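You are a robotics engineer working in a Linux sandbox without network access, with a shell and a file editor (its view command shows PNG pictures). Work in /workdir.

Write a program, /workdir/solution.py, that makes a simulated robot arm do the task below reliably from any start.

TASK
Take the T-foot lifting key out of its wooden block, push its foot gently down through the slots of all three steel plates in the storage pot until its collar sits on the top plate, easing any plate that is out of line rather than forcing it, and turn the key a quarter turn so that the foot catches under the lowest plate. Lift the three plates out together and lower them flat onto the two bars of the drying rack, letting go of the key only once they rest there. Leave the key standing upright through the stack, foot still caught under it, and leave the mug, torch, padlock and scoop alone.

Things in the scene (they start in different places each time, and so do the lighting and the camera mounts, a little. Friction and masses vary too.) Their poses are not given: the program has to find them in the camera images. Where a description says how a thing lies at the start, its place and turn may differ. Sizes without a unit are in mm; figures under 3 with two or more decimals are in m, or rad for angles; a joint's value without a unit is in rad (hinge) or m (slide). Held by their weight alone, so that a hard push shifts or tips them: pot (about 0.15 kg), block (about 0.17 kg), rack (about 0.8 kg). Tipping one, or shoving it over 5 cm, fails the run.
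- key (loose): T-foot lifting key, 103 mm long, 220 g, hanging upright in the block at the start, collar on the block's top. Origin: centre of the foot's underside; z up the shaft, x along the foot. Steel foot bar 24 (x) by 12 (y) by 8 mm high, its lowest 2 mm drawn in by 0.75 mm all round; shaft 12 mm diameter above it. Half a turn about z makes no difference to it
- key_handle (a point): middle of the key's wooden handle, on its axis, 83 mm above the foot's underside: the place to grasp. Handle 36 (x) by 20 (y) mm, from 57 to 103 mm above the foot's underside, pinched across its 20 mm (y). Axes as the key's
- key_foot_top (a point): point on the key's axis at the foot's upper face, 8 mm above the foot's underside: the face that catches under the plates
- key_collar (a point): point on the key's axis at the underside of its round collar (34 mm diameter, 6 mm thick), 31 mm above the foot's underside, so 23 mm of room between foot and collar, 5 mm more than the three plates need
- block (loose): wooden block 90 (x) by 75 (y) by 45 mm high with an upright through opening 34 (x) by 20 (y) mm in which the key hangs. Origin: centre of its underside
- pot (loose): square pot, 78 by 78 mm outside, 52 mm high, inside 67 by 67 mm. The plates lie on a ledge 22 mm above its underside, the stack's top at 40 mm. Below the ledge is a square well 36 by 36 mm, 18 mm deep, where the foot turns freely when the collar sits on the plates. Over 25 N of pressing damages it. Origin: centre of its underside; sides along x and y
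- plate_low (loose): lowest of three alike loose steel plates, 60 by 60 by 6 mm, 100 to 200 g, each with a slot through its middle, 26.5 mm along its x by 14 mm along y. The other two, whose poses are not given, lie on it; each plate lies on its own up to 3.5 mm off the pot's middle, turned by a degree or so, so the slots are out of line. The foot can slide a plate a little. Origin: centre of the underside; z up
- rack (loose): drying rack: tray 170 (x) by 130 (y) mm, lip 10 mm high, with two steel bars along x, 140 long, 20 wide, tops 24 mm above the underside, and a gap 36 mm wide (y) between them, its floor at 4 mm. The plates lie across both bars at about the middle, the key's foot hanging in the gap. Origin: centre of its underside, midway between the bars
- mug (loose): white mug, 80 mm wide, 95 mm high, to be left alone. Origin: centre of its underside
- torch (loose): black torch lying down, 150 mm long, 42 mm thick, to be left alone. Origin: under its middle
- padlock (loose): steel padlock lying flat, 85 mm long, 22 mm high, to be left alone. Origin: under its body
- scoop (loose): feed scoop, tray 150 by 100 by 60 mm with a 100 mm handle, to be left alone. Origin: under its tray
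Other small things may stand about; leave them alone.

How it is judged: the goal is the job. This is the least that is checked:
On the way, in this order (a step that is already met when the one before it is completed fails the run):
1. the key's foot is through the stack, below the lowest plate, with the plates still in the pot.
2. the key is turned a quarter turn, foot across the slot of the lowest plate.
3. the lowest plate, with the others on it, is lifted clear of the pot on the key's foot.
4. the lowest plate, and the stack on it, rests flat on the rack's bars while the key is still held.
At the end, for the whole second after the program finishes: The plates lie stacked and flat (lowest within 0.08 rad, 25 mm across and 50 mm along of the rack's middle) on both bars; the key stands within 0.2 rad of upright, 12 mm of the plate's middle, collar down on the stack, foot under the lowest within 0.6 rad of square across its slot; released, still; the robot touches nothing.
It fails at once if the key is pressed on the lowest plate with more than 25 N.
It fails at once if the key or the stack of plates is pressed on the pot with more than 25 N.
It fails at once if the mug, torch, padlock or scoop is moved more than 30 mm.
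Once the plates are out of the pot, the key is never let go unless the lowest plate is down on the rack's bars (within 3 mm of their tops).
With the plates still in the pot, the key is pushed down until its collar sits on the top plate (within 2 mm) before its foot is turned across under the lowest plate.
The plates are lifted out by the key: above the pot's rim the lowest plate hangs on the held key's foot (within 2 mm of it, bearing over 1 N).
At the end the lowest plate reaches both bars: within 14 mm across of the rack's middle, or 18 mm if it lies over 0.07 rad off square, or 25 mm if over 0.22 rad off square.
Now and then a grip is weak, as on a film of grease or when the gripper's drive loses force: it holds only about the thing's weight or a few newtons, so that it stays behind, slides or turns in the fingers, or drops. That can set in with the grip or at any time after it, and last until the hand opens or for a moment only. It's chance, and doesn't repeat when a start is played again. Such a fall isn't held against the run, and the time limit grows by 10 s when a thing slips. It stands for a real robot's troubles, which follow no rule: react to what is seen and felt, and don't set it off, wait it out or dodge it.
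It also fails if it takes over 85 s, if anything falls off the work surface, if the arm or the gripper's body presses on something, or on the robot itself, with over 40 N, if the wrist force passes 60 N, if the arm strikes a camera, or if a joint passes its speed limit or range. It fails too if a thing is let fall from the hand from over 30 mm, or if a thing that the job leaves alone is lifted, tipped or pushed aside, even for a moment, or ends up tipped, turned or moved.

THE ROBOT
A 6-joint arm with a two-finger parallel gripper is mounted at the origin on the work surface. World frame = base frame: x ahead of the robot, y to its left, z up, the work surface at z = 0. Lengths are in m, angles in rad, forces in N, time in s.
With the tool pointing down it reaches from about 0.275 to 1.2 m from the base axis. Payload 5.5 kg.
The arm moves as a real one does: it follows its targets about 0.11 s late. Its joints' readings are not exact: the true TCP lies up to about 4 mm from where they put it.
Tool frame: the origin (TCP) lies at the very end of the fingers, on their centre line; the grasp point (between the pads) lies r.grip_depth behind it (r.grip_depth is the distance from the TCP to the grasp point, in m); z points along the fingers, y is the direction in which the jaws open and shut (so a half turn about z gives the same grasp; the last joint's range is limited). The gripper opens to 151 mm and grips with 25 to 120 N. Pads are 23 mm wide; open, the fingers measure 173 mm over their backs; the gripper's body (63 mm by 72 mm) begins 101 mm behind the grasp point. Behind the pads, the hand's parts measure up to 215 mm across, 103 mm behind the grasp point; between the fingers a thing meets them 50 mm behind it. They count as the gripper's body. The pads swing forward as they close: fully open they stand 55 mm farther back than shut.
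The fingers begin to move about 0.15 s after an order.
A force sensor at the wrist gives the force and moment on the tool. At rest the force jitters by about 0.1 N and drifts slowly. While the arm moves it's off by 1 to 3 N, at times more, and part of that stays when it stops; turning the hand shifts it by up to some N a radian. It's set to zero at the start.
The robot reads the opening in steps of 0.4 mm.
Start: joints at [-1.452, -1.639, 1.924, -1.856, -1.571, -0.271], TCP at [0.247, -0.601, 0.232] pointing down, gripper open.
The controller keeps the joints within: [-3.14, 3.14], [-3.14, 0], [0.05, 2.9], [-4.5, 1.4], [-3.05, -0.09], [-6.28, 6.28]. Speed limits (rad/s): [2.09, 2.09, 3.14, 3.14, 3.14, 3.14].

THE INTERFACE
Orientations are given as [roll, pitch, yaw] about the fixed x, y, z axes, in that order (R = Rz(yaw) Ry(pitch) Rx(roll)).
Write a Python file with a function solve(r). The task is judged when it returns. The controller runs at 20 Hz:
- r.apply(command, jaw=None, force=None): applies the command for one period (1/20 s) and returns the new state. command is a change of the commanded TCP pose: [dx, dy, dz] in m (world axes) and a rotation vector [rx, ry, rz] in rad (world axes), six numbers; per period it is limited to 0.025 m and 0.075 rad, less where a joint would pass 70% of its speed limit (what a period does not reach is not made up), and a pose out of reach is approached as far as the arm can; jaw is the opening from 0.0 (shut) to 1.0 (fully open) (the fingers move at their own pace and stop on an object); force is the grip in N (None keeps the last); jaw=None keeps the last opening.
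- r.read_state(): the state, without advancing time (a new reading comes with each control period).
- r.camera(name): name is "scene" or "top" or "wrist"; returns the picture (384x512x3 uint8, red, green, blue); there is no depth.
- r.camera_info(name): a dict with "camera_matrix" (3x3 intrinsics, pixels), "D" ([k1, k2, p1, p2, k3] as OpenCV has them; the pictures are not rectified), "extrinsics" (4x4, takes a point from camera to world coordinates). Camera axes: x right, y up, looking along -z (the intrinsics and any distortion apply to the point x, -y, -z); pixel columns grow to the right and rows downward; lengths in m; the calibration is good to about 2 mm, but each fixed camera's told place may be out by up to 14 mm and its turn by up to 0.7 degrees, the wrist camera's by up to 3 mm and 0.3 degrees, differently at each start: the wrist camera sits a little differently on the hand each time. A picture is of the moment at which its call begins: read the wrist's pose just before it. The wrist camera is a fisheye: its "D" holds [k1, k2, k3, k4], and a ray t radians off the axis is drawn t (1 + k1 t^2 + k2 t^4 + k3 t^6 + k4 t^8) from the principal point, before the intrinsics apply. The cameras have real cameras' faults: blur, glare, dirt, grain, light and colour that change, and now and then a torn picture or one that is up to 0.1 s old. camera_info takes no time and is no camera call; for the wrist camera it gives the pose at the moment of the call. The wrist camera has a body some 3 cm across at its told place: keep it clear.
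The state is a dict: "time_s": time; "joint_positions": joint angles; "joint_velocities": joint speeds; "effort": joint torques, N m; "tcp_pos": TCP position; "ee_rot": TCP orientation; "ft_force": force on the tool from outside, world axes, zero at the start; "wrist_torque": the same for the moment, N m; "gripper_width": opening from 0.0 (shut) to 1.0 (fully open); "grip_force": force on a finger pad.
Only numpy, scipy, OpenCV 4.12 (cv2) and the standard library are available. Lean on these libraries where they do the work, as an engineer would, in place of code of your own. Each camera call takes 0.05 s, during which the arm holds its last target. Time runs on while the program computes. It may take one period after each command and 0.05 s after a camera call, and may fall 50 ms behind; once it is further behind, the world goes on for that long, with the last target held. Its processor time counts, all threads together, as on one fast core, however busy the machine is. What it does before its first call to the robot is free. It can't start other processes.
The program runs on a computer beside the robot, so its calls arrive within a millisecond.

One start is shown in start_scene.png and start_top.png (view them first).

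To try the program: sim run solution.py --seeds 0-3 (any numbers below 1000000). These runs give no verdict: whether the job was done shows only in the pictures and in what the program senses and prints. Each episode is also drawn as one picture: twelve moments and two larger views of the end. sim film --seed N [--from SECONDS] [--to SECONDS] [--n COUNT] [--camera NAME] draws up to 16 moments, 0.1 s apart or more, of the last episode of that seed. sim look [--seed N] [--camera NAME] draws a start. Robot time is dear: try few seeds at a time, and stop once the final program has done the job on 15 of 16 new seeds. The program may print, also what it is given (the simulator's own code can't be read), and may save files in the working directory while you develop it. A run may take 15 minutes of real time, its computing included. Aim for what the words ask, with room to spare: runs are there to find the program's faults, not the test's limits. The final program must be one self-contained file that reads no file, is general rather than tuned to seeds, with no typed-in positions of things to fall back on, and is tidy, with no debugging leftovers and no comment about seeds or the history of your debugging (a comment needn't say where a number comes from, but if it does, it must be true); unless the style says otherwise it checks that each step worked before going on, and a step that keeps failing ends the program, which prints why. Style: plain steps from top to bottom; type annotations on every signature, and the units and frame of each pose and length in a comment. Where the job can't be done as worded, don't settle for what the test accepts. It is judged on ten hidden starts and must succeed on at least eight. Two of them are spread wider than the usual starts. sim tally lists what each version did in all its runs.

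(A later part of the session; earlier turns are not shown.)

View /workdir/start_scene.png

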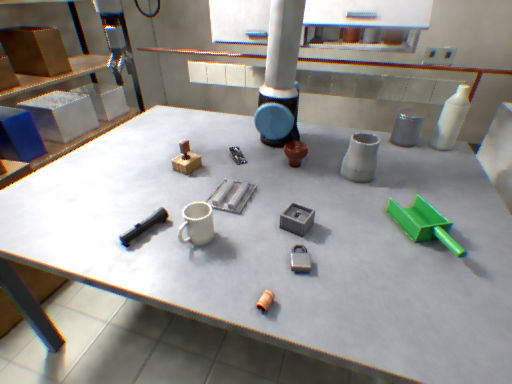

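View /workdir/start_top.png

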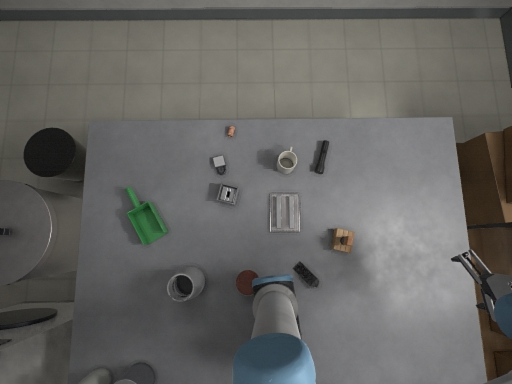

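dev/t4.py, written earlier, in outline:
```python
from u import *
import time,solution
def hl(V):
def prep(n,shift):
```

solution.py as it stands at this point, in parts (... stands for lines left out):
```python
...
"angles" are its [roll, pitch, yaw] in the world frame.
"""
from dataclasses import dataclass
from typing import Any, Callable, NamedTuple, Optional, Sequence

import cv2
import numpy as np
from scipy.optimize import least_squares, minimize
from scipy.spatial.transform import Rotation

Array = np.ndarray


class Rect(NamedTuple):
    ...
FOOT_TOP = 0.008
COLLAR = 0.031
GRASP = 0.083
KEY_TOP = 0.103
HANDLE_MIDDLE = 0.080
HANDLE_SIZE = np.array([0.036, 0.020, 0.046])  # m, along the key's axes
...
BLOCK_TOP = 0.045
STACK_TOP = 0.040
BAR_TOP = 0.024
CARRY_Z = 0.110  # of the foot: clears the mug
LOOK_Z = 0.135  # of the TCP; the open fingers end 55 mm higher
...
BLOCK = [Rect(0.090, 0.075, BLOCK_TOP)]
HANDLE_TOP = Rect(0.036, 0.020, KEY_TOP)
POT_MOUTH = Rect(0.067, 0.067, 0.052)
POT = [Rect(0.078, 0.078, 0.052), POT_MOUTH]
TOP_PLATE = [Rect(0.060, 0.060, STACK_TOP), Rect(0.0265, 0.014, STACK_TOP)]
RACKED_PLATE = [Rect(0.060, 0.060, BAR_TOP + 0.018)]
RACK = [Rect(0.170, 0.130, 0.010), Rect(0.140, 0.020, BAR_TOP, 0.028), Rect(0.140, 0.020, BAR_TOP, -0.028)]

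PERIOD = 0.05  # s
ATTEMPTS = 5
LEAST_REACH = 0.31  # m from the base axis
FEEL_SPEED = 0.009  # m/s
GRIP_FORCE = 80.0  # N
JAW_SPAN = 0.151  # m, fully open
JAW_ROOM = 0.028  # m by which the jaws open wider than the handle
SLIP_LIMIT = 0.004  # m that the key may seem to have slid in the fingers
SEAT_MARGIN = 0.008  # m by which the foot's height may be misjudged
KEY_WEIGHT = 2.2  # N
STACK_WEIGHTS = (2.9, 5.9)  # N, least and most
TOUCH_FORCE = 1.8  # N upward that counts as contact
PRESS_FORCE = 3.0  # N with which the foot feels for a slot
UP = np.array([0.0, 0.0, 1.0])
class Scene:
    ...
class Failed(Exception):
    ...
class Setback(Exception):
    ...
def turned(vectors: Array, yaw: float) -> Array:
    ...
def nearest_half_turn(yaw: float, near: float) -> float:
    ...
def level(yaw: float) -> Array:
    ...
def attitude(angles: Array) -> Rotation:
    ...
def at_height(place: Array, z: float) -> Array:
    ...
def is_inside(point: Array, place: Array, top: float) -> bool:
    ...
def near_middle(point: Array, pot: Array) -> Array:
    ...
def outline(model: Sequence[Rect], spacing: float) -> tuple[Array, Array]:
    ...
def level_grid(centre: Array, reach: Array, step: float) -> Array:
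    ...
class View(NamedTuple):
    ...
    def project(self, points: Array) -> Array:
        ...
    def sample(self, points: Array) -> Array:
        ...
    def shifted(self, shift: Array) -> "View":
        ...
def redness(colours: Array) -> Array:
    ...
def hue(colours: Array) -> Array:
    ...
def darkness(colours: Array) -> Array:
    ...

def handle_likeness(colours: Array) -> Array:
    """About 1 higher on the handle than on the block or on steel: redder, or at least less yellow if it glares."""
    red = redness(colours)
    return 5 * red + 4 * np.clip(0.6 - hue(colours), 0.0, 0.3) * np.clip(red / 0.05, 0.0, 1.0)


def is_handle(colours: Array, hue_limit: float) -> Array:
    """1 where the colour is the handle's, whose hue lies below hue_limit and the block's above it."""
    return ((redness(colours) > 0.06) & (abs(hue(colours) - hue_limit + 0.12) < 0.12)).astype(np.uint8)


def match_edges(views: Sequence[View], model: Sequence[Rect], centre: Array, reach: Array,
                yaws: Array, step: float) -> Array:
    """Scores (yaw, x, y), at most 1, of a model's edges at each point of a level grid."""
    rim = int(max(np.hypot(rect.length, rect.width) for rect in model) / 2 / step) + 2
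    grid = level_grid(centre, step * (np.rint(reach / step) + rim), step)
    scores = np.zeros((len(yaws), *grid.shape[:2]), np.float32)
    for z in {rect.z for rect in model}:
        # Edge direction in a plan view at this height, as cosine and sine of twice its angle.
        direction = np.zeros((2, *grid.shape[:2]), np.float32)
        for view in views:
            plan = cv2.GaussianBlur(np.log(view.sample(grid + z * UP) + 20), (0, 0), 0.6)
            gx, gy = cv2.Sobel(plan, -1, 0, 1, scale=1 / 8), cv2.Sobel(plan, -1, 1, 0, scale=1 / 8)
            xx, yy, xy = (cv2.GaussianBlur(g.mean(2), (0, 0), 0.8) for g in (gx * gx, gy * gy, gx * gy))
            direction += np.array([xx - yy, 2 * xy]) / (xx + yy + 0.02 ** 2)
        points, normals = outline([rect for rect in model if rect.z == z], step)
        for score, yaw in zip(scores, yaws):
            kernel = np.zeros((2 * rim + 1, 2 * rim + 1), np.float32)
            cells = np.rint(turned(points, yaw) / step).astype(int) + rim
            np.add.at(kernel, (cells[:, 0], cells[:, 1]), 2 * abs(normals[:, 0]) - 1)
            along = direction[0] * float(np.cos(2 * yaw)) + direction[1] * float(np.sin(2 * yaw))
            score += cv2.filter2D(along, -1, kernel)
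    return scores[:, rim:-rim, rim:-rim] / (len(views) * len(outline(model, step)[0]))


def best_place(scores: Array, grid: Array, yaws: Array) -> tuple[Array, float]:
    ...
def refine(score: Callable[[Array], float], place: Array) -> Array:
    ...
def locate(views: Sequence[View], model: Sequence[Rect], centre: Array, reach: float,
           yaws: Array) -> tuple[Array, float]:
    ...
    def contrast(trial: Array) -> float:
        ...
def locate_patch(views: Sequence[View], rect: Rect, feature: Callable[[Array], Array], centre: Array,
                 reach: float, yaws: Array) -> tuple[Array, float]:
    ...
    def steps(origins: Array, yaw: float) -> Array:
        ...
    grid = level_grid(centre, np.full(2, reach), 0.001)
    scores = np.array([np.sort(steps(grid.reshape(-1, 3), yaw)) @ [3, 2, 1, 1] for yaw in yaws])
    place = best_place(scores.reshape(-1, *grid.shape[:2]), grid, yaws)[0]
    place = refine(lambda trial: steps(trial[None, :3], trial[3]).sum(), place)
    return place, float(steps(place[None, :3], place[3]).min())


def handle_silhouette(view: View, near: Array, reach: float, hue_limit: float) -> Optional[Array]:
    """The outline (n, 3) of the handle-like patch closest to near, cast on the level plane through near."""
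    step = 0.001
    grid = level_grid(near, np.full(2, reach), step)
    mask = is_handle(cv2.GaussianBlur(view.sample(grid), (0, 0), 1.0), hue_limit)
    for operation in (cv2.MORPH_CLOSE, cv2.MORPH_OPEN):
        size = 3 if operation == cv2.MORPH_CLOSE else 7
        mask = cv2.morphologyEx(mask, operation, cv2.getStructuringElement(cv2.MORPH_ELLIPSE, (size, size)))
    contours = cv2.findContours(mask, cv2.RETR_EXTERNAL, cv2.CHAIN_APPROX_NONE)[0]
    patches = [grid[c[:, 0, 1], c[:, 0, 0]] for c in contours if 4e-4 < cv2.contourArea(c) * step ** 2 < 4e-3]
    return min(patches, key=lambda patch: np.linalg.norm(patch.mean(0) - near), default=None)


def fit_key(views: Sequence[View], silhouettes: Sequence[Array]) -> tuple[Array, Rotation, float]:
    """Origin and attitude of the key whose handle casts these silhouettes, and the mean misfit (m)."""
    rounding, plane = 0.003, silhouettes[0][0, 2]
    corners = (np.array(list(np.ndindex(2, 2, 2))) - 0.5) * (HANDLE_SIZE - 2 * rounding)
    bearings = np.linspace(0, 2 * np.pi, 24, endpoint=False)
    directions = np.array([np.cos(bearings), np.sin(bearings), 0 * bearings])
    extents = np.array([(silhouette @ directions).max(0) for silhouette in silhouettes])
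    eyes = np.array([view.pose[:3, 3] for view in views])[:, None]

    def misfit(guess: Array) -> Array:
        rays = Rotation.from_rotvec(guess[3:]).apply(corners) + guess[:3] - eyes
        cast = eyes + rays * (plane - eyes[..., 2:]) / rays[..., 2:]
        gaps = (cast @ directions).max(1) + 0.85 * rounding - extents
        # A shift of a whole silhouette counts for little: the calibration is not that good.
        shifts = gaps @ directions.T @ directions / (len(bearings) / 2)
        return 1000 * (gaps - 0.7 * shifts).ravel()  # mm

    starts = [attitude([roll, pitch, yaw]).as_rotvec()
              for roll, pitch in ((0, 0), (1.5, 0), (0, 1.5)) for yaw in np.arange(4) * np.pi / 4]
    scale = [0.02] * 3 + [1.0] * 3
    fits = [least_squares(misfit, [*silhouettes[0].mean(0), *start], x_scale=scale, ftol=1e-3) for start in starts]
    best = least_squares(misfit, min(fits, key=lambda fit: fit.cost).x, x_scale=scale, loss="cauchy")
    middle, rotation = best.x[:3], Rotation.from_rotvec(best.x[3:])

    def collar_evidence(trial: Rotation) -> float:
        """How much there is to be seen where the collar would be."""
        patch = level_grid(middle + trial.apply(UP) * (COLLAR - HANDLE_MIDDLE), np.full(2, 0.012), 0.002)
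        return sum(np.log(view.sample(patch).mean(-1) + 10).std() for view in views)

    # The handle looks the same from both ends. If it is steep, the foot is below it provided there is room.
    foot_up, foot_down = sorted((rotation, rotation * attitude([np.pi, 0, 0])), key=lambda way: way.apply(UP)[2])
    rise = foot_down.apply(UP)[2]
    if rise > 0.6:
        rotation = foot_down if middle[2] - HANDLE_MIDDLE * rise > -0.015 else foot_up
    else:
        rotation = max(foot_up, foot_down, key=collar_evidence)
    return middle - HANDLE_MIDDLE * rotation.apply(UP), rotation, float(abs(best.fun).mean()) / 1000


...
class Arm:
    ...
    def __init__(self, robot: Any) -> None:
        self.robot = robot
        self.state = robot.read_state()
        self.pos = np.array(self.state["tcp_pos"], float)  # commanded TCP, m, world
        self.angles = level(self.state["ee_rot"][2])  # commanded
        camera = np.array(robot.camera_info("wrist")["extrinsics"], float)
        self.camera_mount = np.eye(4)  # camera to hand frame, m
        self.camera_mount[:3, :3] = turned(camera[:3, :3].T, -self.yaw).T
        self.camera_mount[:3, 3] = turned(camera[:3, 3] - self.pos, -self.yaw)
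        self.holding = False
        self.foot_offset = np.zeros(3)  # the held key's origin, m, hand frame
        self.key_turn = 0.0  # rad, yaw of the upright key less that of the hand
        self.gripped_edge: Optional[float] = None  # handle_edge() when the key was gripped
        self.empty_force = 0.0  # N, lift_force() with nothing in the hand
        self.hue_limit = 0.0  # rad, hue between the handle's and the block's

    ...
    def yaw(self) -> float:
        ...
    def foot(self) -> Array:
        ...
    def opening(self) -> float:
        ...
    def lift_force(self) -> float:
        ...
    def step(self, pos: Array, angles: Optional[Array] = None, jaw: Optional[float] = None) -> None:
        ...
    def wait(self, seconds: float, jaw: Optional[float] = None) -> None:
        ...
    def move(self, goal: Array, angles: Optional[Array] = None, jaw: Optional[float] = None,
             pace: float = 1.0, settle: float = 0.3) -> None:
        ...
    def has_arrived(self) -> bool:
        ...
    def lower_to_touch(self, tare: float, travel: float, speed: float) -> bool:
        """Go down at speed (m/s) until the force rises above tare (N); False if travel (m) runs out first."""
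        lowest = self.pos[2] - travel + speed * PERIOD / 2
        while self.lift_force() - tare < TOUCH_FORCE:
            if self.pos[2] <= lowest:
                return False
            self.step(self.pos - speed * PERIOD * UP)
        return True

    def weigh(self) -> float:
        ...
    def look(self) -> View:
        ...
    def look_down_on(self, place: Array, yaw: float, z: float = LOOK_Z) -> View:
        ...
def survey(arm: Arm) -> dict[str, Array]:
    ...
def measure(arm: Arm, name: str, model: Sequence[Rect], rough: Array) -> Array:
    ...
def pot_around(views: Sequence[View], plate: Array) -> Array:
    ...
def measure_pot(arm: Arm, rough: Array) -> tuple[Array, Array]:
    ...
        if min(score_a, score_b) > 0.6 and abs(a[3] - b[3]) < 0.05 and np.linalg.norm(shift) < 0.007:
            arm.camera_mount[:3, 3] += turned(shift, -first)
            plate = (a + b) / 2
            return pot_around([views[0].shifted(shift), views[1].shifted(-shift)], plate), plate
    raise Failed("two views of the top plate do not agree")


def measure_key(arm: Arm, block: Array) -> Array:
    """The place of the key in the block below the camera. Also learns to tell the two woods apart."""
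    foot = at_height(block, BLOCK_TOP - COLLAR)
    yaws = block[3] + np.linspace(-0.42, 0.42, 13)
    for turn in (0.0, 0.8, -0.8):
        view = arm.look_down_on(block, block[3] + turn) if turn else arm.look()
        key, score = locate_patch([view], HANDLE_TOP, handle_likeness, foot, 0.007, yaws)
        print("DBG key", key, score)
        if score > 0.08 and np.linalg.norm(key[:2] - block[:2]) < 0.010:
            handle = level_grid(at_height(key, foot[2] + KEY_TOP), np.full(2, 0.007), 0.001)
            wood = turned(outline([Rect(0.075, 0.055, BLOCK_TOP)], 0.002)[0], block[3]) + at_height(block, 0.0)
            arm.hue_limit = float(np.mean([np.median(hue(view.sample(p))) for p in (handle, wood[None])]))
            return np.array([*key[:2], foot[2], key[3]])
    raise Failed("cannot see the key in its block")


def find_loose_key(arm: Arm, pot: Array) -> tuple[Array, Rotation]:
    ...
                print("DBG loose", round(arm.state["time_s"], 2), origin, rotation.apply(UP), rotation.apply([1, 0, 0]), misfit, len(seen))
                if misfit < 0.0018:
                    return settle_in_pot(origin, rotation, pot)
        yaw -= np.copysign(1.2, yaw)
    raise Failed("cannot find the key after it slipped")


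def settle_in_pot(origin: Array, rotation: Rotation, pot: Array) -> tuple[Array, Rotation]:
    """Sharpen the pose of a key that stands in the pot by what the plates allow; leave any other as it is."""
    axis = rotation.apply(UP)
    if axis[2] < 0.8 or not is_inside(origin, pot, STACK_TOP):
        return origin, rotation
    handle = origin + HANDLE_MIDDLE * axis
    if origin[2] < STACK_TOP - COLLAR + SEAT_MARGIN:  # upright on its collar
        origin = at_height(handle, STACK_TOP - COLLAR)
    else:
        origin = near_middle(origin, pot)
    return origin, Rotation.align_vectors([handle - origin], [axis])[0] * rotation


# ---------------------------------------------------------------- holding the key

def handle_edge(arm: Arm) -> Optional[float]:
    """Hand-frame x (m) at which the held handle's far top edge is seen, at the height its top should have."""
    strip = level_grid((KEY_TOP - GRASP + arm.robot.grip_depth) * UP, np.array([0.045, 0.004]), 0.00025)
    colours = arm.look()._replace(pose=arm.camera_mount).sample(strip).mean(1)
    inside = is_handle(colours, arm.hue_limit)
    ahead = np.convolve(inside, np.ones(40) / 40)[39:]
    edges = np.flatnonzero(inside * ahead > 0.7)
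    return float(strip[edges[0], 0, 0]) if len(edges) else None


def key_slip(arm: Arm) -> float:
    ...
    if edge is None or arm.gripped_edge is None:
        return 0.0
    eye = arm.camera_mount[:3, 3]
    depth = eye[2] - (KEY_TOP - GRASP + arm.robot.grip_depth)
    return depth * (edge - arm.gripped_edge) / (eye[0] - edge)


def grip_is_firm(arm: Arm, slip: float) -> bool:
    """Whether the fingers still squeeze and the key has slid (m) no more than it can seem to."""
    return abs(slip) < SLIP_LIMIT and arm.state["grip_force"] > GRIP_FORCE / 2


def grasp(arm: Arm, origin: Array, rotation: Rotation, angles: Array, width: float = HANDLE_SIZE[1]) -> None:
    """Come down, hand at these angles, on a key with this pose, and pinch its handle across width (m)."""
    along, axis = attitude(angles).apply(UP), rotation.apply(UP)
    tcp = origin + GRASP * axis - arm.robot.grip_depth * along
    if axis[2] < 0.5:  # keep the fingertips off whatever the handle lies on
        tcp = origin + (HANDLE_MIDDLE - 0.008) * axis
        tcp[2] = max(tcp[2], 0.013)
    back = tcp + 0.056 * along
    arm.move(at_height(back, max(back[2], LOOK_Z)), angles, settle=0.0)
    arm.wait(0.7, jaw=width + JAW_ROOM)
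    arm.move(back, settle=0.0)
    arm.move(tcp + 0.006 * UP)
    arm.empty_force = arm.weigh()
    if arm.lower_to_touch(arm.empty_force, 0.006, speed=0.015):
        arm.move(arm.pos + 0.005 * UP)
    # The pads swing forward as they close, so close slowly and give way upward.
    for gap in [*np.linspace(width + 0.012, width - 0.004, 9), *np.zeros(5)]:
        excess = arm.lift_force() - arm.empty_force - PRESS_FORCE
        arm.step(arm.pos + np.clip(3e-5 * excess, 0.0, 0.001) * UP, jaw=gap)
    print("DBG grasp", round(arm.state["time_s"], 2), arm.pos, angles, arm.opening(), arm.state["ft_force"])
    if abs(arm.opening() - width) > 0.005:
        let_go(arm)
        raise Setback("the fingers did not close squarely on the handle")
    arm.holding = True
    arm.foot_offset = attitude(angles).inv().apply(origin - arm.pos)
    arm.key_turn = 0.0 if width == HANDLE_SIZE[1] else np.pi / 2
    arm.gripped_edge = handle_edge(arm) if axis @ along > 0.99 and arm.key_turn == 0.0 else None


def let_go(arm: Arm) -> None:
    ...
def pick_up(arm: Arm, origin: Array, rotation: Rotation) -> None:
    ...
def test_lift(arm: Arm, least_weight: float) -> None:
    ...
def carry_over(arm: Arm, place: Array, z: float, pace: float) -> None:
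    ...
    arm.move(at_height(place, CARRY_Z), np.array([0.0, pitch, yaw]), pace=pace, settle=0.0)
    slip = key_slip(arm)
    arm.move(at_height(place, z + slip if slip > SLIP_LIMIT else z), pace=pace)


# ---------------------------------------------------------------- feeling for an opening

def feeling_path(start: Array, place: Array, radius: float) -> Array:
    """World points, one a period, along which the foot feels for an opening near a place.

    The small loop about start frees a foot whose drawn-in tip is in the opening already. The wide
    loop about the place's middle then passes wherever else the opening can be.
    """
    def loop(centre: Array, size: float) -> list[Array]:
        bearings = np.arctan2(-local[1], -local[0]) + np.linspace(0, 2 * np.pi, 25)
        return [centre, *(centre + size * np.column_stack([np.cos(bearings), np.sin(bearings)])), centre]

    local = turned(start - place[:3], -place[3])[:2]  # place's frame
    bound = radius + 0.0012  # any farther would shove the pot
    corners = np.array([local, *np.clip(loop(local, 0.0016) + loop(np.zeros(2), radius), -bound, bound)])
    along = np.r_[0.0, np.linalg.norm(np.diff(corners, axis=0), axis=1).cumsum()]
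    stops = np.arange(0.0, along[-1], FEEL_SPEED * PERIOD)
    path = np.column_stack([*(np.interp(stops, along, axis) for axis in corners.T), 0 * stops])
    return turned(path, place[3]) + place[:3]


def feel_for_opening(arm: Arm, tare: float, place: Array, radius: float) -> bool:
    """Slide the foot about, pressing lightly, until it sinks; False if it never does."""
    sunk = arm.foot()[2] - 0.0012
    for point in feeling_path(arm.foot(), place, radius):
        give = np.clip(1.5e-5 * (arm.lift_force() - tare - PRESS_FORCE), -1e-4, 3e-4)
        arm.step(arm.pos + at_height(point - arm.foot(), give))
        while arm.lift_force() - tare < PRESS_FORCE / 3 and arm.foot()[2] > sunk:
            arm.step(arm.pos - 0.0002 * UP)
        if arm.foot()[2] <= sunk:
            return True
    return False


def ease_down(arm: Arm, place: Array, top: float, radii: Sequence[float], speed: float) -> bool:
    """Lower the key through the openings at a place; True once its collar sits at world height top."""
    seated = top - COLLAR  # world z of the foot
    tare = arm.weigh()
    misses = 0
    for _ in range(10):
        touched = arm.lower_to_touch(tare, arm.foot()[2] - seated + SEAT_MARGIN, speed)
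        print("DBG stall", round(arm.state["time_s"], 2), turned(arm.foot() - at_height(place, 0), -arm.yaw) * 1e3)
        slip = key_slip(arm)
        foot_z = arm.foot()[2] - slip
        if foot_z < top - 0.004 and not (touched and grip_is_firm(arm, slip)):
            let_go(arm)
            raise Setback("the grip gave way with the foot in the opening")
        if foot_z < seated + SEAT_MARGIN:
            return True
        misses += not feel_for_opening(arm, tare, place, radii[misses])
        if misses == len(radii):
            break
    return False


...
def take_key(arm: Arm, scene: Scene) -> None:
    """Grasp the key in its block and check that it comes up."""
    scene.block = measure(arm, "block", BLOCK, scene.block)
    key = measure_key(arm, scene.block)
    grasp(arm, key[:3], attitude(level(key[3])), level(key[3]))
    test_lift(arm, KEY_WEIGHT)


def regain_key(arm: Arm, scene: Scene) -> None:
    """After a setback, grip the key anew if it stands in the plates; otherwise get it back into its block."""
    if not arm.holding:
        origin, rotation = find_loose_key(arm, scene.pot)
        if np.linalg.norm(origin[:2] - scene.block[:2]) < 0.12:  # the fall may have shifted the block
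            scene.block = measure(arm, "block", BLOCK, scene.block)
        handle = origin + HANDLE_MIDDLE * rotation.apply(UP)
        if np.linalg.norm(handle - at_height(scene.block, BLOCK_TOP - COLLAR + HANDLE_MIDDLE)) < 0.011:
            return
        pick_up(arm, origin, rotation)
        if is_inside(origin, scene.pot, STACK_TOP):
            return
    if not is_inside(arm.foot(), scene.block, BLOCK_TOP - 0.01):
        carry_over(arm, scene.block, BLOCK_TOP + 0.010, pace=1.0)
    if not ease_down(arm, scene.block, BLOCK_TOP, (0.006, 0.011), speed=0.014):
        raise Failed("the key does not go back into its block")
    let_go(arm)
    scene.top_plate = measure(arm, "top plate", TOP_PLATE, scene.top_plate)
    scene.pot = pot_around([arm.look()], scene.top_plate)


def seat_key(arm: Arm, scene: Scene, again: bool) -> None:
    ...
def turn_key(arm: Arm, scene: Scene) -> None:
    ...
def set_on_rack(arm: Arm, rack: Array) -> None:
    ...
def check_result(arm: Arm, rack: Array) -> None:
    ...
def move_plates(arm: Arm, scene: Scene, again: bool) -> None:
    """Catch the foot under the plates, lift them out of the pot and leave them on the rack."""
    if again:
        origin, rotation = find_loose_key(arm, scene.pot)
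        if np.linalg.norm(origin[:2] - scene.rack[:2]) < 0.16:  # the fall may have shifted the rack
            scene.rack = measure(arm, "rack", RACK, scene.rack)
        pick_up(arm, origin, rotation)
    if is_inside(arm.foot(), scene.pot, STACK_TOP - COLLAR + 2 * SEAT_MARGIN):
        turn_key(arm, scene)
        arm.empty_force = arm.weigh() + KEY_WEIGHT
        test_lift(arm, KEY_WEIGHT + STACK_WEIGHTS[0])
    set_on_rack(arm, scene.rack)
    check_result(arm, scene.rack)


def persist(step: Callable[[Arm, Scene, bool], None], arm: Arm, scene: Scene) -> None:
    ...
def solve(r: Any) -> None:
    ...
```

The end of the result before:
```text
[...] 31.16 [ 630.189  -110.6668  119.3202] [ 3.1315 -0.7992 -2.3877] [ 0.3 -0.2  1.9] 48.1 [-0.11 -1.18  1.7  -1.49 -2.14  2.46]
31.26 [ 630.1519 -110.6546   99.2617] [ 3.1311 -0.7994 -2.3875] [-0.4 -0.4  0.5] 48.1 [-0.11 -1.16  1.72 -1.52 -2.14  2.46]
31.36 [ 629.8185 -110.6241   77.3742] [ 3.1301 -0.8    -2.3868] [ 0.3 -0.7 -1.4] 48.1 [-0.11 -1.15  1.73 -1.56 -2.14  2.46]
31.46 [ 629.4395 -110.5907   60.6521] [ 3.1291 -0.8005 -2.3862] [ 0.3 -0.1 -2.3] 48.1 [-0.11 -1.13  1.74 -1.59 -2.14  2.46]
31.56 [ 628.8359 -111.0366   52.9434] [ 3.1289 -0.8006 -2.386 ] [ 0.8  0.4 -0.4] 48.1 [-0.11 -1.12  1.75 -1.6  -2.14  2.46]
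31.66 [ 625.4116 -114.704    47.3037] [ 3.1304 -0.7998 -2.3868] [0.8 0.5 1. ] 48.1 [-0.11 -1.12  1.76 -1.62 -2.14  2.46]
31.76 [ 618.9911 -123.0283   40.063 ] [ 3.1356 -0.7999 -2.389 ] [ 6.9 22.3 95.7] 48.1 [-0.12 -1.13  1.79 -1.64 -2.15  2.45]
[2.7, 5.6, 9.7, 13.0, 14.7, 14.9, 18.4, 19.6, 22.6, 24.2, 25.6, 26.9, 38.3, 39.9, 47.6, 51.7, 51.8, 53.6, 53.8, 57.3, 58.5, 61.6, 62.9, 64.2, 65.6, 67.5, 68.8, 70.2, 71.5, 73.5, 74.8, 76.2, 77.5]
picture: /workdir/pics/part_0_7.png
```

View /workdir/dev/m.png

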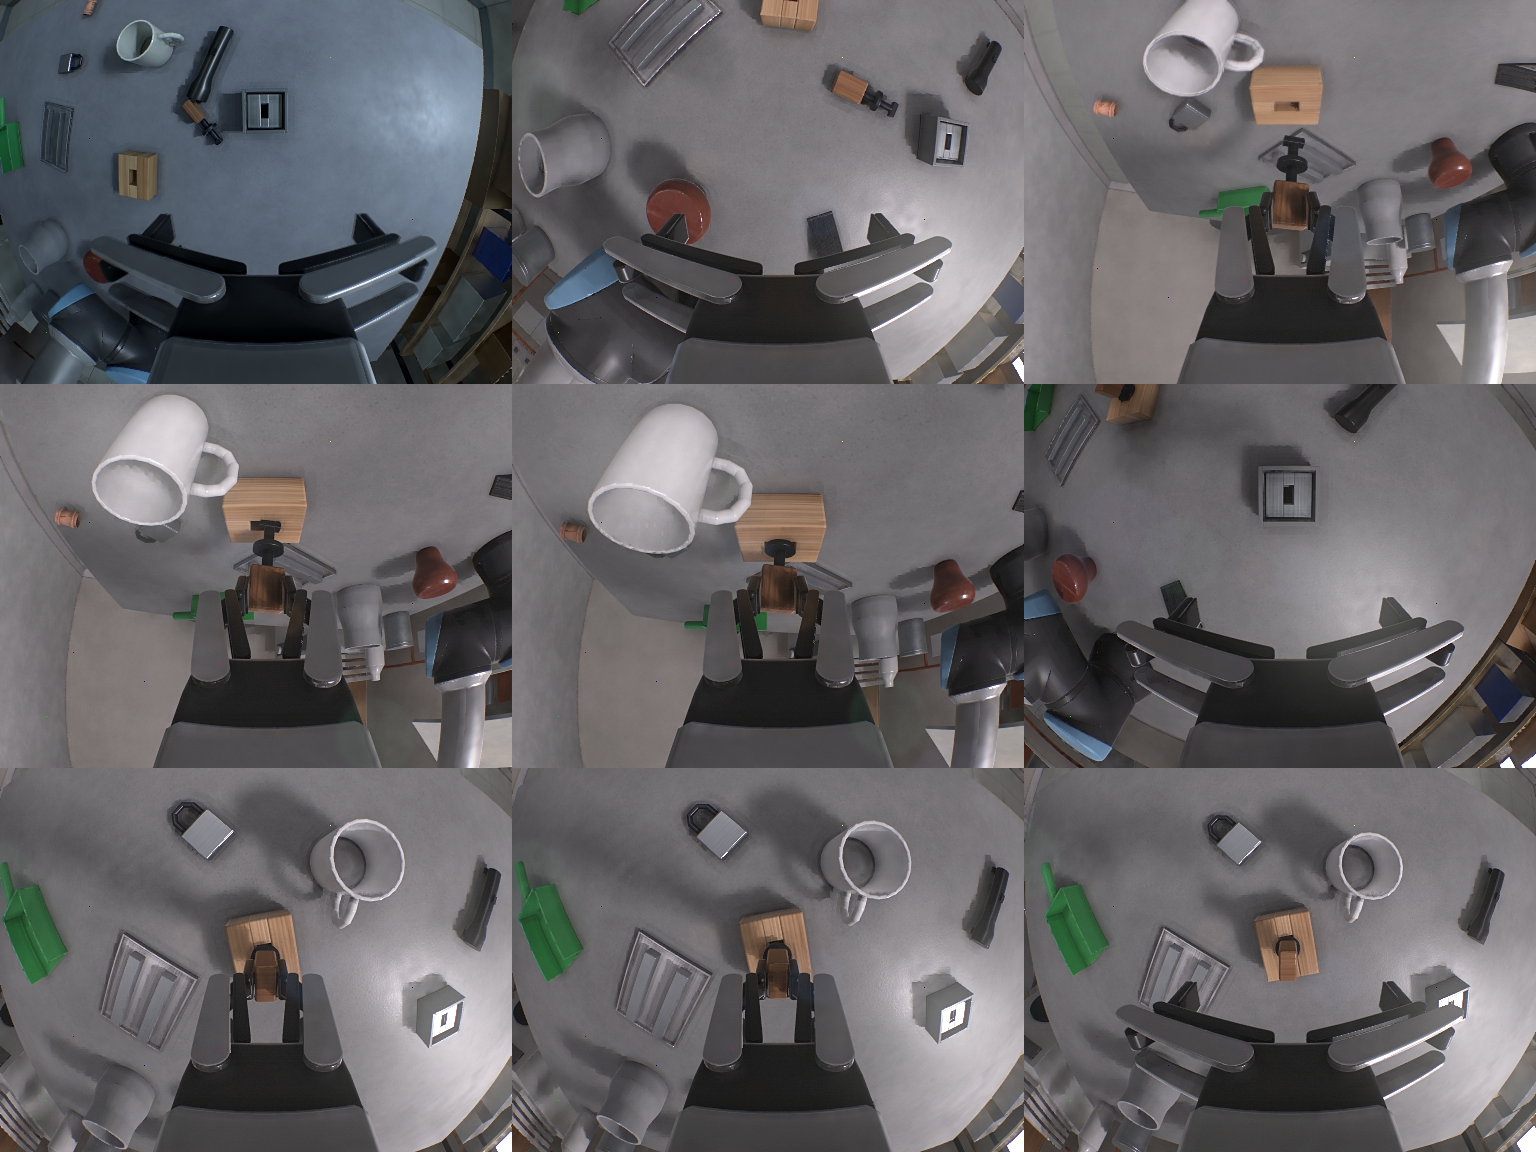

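```bash
cd /workdir; python3 - <<'E'
s=open('solution.py').read()
def rep(a,b):
    global s
    assert s.count(a)==1,a
    s=s.replace(a,b)
def cut(a,b,new):
    global s
    i=s.index(a); j=s.index(b,i); s=s[:i]+new+s[j:]
cut("def is_handle(","def match_edges","")
cut("def handle_silhouette(","def fit_key",'''def handle_silhouette(view: View, near: Array, reach: float) -> Optional[Array]:
    """The outline (n, 3) of the handle-like patch closest to near, cast on the level plane through near."""
    step, least_area, most_area = 0.001, 450, 3600  # m; cells
    grid = level_grid(near, np.full(2, reach), step)
    colours = cv2.GaussianBlur(view.sample(grid), (0, 0), 1.0)
    disc = cv2.getStructuringElement(cv2.MORPH_ELLIPSE, (7, 7))
    wood = cv2.morphologyEx((redness(colours) > 0.05).astype(np.uint8), cv2.MORPH_OPEN, disc)
    # A patch too large to be the handle is the block: keep only what is less yellow than most of it.
    _, labels, stats, _ = cv2.connectedComponentsWithStats(wood)
    for label in 1 + np.flatnonzero(stats[1:, cv2.CC_STAT_AREA] > most_area):
        hues = hue(colours[labels == label])
        low, usual = np.percentile(hues, [10, 60])
        wood[labels == label] = hues < usual - max(0.05, (usual - low) / 2)
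    contours, _ = cv2.findContours(cv2.morphologyEx(wood, cv2.MORPH_OPEN, disc), cv2.RETR_EXTERNAL,
                                   cv2.CHAIN_APPROX_NONE)
    patches = [grid[c[:, 0, 1], c[:, 0, 0]] for c in contours if least_area < cv2.contourArea(c) < most_area]
    return min(patches, key=lambda patch: np.linalg.norm(patch.mean(0) - near), default=None)


''')
rep("        self.hue_limit = 0.0  # rad, hue between the handle's and the block's\n","")
cut("def measure_key(","def settle_in_pot",'''def key_in_block(arm: Arm, block: Array) -> Optional[Array]:
    """The place of the key if it hangs in the block, which is below the camera."""
    foot = at_height(block, BLOCK_TOP - COLLAR)
    yaws = block[3] + np.linspace(-0.42, 0.42, 13)
    for turn in (0.0, 0.5):
        view = arm.look_down_on(block, block[3] + turn) if turn else arm.look()
        key, score = locate_patch([view], HANDLE_TOP, handle_likeness, foot, 0.007, yaws)
        print("DBG key", key, score)
        if score > 0.08 and np.linalg.norm(key[:2] - foot[:2]) < 0.010 and abs(key[2] - foot[2]) < 0.02:
            return np.array([*key[:2], foot[2], key[3]])
    return None


def find_loose_key(arm: Arm, near: Array, pot: Array) -> tuple[Array, Rotation]:
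    """Origin and attitude of the key, however it stands or lies near a world point."""
    near, yaw = at_height(near, 0.05), arm.yaw
    for _ in range(3):
        patch = handle_silhouette(arm.look_down_on(near, yaw, z=0.24), near, 0.22)
        if patch is not None:
            spot = patch.mean(0)
            offsets = turned([[-0.04, 0.11, 0.0], [0.09, 0.0, 0.0], [-0.04, -0.11, 0.0]], yaw)
            views = [arm.look_down_on(spot + offset, yaw, z=0.16) for offset in offsets]
            patches = [handle_silhouette(view, spot, 0.14) for view in views]
            seen = [(view, patch) for view, patch in zip(views, patches)
                    if patch is not None and np.linalg.norm(patch.mean(0) - spot) < 0.06]
            if len(seen) >= 2:
                origin, rotation, misfit = fit_key(*zip(*seen))
                print("DBG loose", round(arm.state["time_s"], 2), origin, rotation.apply(UP), rotation.apply([1, 0, 0]), misfit, len(seen))
                if misfit < 0.0018:
                    return settle_in_pot(origin, rotation, pot)
        yaw -= np.copysign(1.2, yaw)
    raise Failed("cannot find the key")


''')
cut("def handle_edge(","def grip_is_firm",'''def handle_edge(arm: Arm, expected: float) -> float:
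    """Hand-frame x (m) at which the held handle's far top edge is seen, at the height its top should have."""
    strip = level_grid((KEY_TOP - GRASP + arm.robot.grip_depth) * UP, np.array([0.045, 0.004]), 0.00025)
    xs = strip[:, 0, 0]
    profile = handle_likeness(arm.look()._replace(pose=arm.camera_mount).sample(strip).mean(1))
    rise = gaussian_filter1d(profile, 5, order=1)
    # An edge of the block may show in the background, so one where the handle's is expected counts extra.
    return float(xs[np.argmax(rise * np.where(abs(xs - expected) < 0.0015, 2.5, xs < 0.012))])


def key_slip(arm: Arm) -> float:
    """How far the key is seen to have slid down in the fingers since it was gripped (m)."""
    if arm.gripped_edge is None:
        return 0.0
    edge = handle_edge(arm, arm.gripped_edge)
    print("DBG edge", round(arm.state["time_s"], 2), round(edge * 1e3, 1), round(arm.gripped_edge * 1e3, 1), round(arm.state["grip_force"], 1), round(arm.lift_force(), 1))
    eye = arm.camera_mount[:3, 3]
    depth = eye[2] - (KEY_TOP - GRASP + arm.robot.grip_depth)
    return depth * (edge - arm.gripped_edge) / (eye[0] - edge)


''')
rep("from scipy.optimize","from scipy.ndimage import gaussian_filter1d\nfrom scipy.optimize")
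rep('''    rise = gaussian_filter1d(profile, 5, order=1)
''','''    rise = gaussian_filter1d(profile, 5, order=1)
    rise *= rise == maximum_filter1d(rise, 9)
''')
rep("import gaussian_filter1d","import gaussian_filter1d, maximum_filter1d")
rep("abs(xs - expected) < 0.0015, 2.5","abs(xs - expected) < 0.003, 3.0")
rep("SLIP_LIMIT = 0.004","SLIP_LIMIT = 0.005")
rep("arm.gripped_edge = handle_edge(arm) if","arm.gripped_edge = handle_edge(arm, -0.016) if")
cut("    tcp = origin + GRASP * axis - arm.robot","    # The pads swing",'''    if axis[2] > 0.5:
        tcp = origin + GRASP * axis - arm.robot.grip_depth * along
        above, creep = tcp + 0.056 * along, 0.006
    else:  # lying: keep the fingertips off the table, and feel the way past whatever is beside it
        tcp = origin + (HANDLE_MIDDLE - 0.008) * axis
        tcp[2] = max(tcp[2], 0.013)
        above, creep = tcp + 0.12 * UP, 0.03
    arm.move(above, angles, jaw=width + JAW_ROOM, settle=0.0)
    arm.wait(0.2)
    arm.move(tcp + creep * UP)
    arm.empty_force = arm.weigh()
    if arm.lower_to_touch(arm.empty_force, creep, speed=0.02):
        arm.move(arm.pos + 0.006 * UP)
        if arm.pos[2] > tcp[2] + 0.012:
            raise Failed("something is in the hand's way to the key")
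''')
cut("    key = measure_key(arm, scene.block)","        pick_up(arm, origin, rotation)\n        if is_inside(origin",'''    key = key_in_block(arm, scene.block)
    if key is None:
        raise Failed("cannot see the key in its block")
    grasp(arm, key[:3], attitude(level(key[3])), level(key[3]))
    test_lift(arm, KEY_WEIGHT)


def back_away(arm: Arm) -> Array:
    """Raise the empty hand clear of the key, and return the world point at which its foot was last held."""
    last_held = arm.foot()
    arm.move(at_height(arm.pos, max(arm.pos[2], 0.17)), jaw=0.06, settle=0.0)
    return last_held


def regain_key(arm: Arm, scene: Scene) -> None:
    """After a setback, grip the key anew if it stands in the plates; otherwise get it back into its block."""
    if not arm.holding:
        last_held = back_away(arm)
        if np.linalg.norm(last_held[:2] - scene.block[:2]) < 0.16:  # it may have fallen into or against the block
            scene.block = measure(arm, "block", BLOCK, scene.block)
            if key_in_block(arm, scene.block) is not None:
                return
        origin, rotation = find_loose_key(arm, last_held, scene.pot)
''')
rep("origin, rotation = find_loose_key(arm, scene.pot)","origin, rotation = find_loose_key(arm, back_away(arm), scene.pot)")
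# the foot slides faster where it also descends faster
rep("def feeling_path(start: Array, place: Array, radius: float)","def feeling_path(start: Array, place: Array, radius: float, speed: float)")
rep("FEEL_SPEED * PERIOD","speed * PERIOD")
rep("FEEL_SPEED = 0.009  # m/s\n","")
rep("place: Array, radius: float) -> bool","place: Array, radius: float, speed: float) -> bool")
rep("feeling_path(arm.foot(), place, radius)","feeling_path(arm.foot(), place, radius, speed)")
rep("place, radii[misses])","place, radii[misses], 1.5 * speed)")
open('solution.py','w').write(s)
E
cd dev; sed -i 's/; h=hl(V)//; s/,.09,h)/,.14)/' t4.py; cat > t6.py <<'E'
from t4 import *
import glob,types
C=C[1:]+[('360499_0',(.0008,.0002),(24.74,),(.533,.066)),('352587_0',(.0005,-.0008),(26.81,),(.606,-.132)),('393732_1',(.001,-.0008),(32.13,),(.49,.165)),('377387_0',(.0028,.0005),(26.92,),(.487,-.025)),('377387_0',(.0028,.0005),(65.58,71.54,77.5),(.574,.107))]
run(C)
for f in sorted(glob.glob('rec/*')):
    V=prep(f[4:-4],(0,0)); o=[]; ref=-.016
    for s,v in V:
        if .1<s['gripper_width']<.14:
            H=np.eye(4);H[:3,:3]=(attitude(s['ee_rot'])*attitude([np.pi,0,0])).as_matrix();H[:3,3]=s['tcp_pos']
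            a=types.SimpleNamespace(robot=types.SimpleNamespace(grip_depth=.018),look=lambda:v,camera_mount=np.linalg.inv(H)@v.pose)
            o.append(round(handle_edge(a,ref)*1e3,1)); ref=o[0]/1e3
    print(f,o)
E
python3 t6.py
```

View /workdir/dev/m.png

```text
376245_1 42.13 [ 0.506  -0.0548  0.0042] [0.3269 0.3377 0.8827] [-0.6485  0.7595 -0.0504] 0.0006784339527477632 0.049379886999999956
376245_1 48.18 [ 0.5026 -0.0521  0.0056] [0.3561 0.3119 0.8808] [-0.62    0.7841 -0.027 ] 0.000660582936885131 0.04663071799999985
360499_0 24.74 [0.533  0.0603 0.0089] [-0.0205  0.1229  0.9922] [ 0.9764 -0.2108  0.0463] 0.0016325126053974648 0.04234032600000015
352587_0 26.81 [ 0.5475 -0.1862  0.0183] [ 0.7489  0.6627 -0.003 ] [ 0.0029 -0.0078 -1.    ] 0.0007713832251942296 0.04945519900000006
393732_1 32.13 [0.4901 0.1586 0.0135] [-0.0044  0.0781  0.9969] [ 0.9508  0.3093 -0.02  ] 0.0008905066085808638 0.03886267500000029
377387_0 26.92 [ 0.4915 -0.1075  0.0117] [-0.0541  0.9983 -0.0193] [ 0.9824  0.0498 -0.1801] 0.0006163163090438077 0.04370612800000018
377387_0 65.58 [0.5554 0.1002 0.008 ] [0.1787 0.0972 0.9791] [ 0.977   0.1    -0.1882] 0.002683962859357897 0.04747656900000008
377387_0 71.54 [0.5702 0.0986 0.0106] [0.057  0.1023 0.9931] [ 0.9981 -0.0302 -0.0542] 0.0018852448484313383 0.052158089000000185
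377387_0 77.5 [0.5562 0.102  0.01  ] [0.186  0.0695 0.9801] [-0.979  -0.071   0.1908] 0.0021468976782281564 0.05136568000000086
rec/352587_0.seq [-16.8, -17.0]
rec/357802_0.pkl [-18.2, -18.2, -18.0, -18.0, -17.8, -17.5, -18.0, -18.2]
rec/357802_1.pkl [-18.5, -18.0]
rec/360499_0.pkl [-14.0, -13.8, -15.2]
rec/364555_0.pkl [-18.2, -18.2, -17.8, -18.0, -18.0, -18.0, -18.0, -18.0, -18.8, -18.2]
rec/371909_0.pkl [-13.5, -13.5, -13.5, -13.5, -13.2, -13.2, -13.2, -13.2, -13.5]
rec/376245_0.pkl [-18.2, -18.2, -18.0, -18.0, -18.5, -18.2, -18.0, -18.0]
rec/376245_1.pkl [-18.2, -18.2, -17.8, -18.0, -18.0, -18.0, -18.0, -18.0, -18.5, -18.8, -19.2, -19.0]
rec/377387_0.seq [-16.5, -16.2, -16.5, -13.0]
rec/385202_0.pkl [-18.0, -17.8, -18.2, -18.8, -18.2, -18.2, -18.2, -18.2]
rec/385202_1.pkl [-18.0, -18.0, -18.2, -18.5, -18.5, -18.5, -18.5, -18.0, -17.5]
rec/388343_0.pkl [-16.2, -16.0, -16.8, -16.8, -17.0, -17.0, -16.5, -17.5]
rec/393732_0.pkl [-16.8, -16.8, -17.2, -17.2, -17.2, -17.2, -17.2, -17.5, -16.8]
rec/393732_1.seq [-16.8, -16.8, -17.2, -17.2, -17.5, -17.2, -17.2, -17.5, -16.8]
rec/395538_0.pkl [-18.5, -18.2, -17.8, -17.8, -17.8, -18.2, -18.0, -18.5, -18.5, -18.2, -17.2]
rec/399369_0.pkl [-17.8, -17.8, -16.8, -16.8, -17.0, -17.0, -17.0, -17.2, -17.0]
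```

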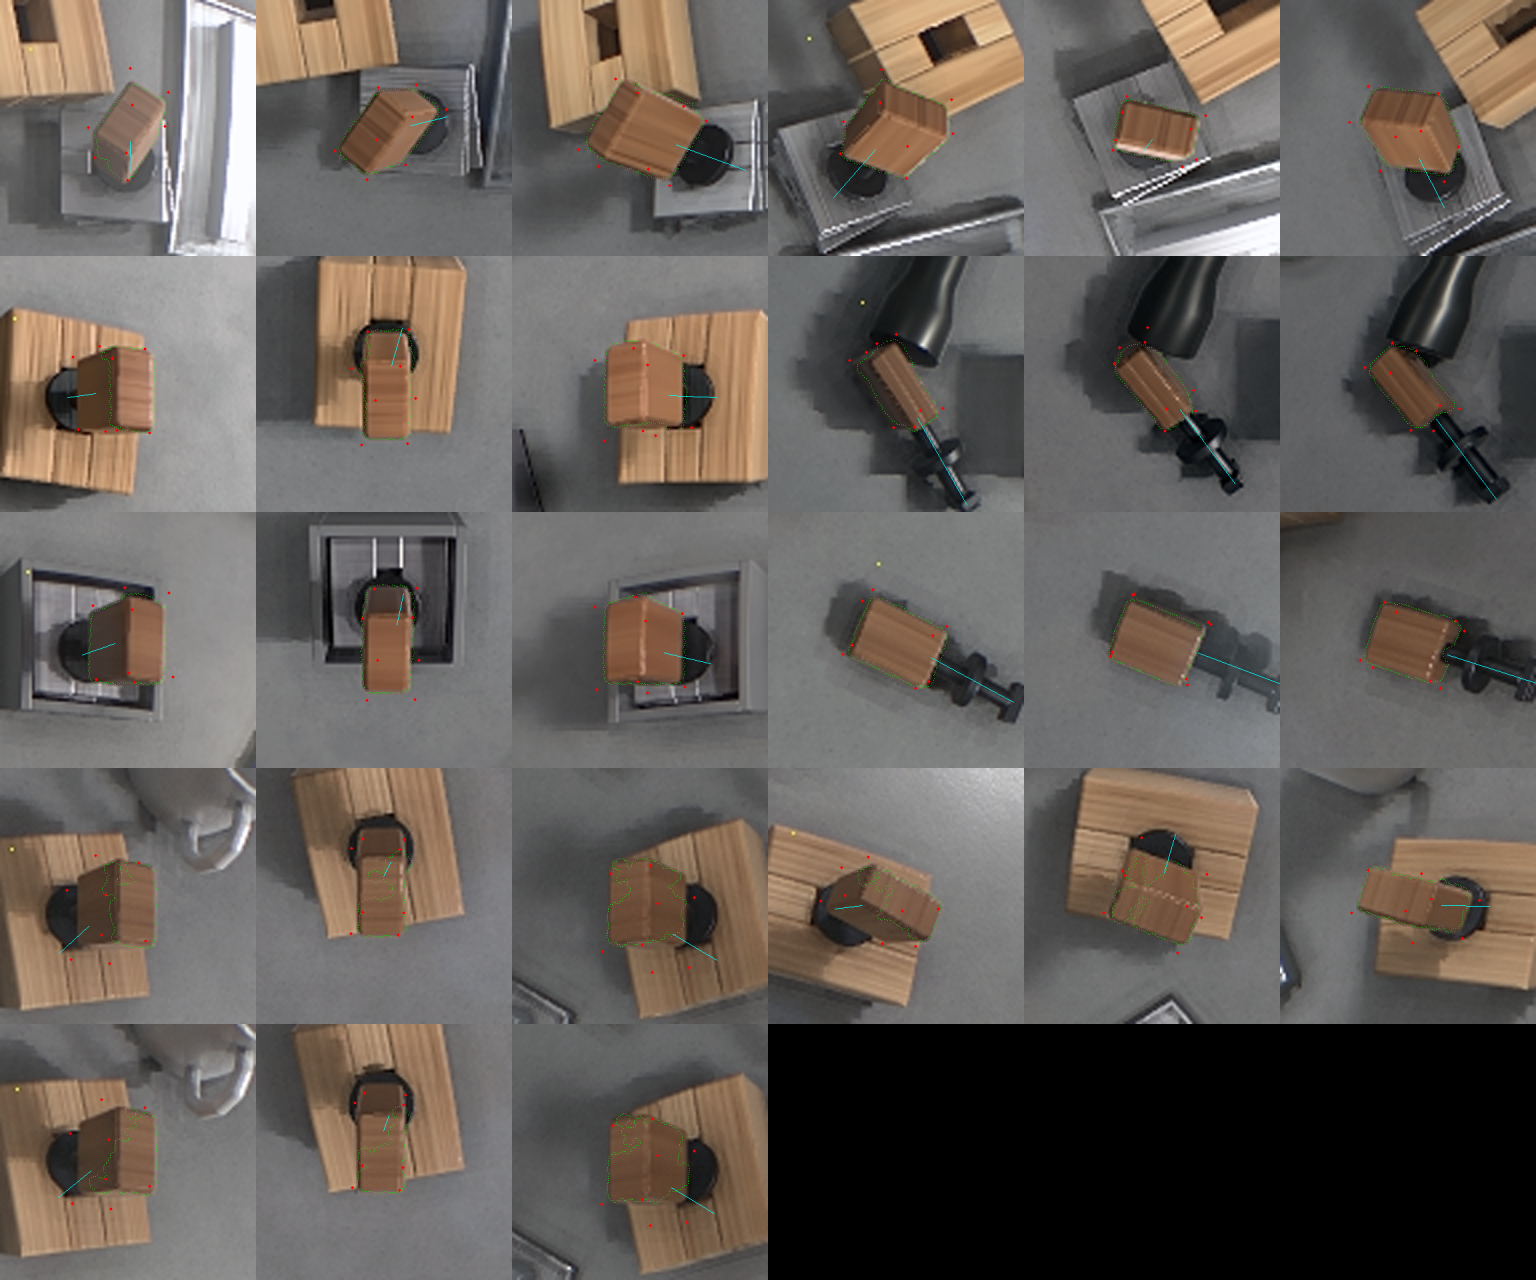

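```bash
cd /workdir/dev; cat > t7.py <<'E'
from t4 import *
ims=[];pl=[]
for n,t in (('377387_0',57.3),('377387_0',58.5),('371909_0',17.8),('360499_0',17.7),('385202_1',18.6)):
    s,v=min(prep(n,(0,0)),key=lambda x:abs(x[0]['time_s']-t))
    strip=level_grid(.038*UP,np.array([.045,.004]),.00025)
    c=v.sample(turned(strip,s['ee_rot'][2])+s['tcp_pos']).mean(1)
    ims.append(crop(v._replace(image=v.image.clip(0,255)),264,215,70,300))
    p=np.zeros((300,300,3),'u1')
    for y,col in ((handle_likeness(c)*100,(255,255,255)),(redness(c)*1000,(255,255,0)),(c[:,0],(255,0,0)),(c[:,1],(0,255,0)),(c[:,2],(80,80,255))):
        cv2.polylines(p,[np.c_[np.arange(300),270-y[:300]].astype('i4')],False,col)
    cv2.line(p,(108,0),(108,300),(90,90,90)); pl.append(p)
sheet(ims+pl,5)
E
python3 t7.py
```

View /workdir/dev/m.png

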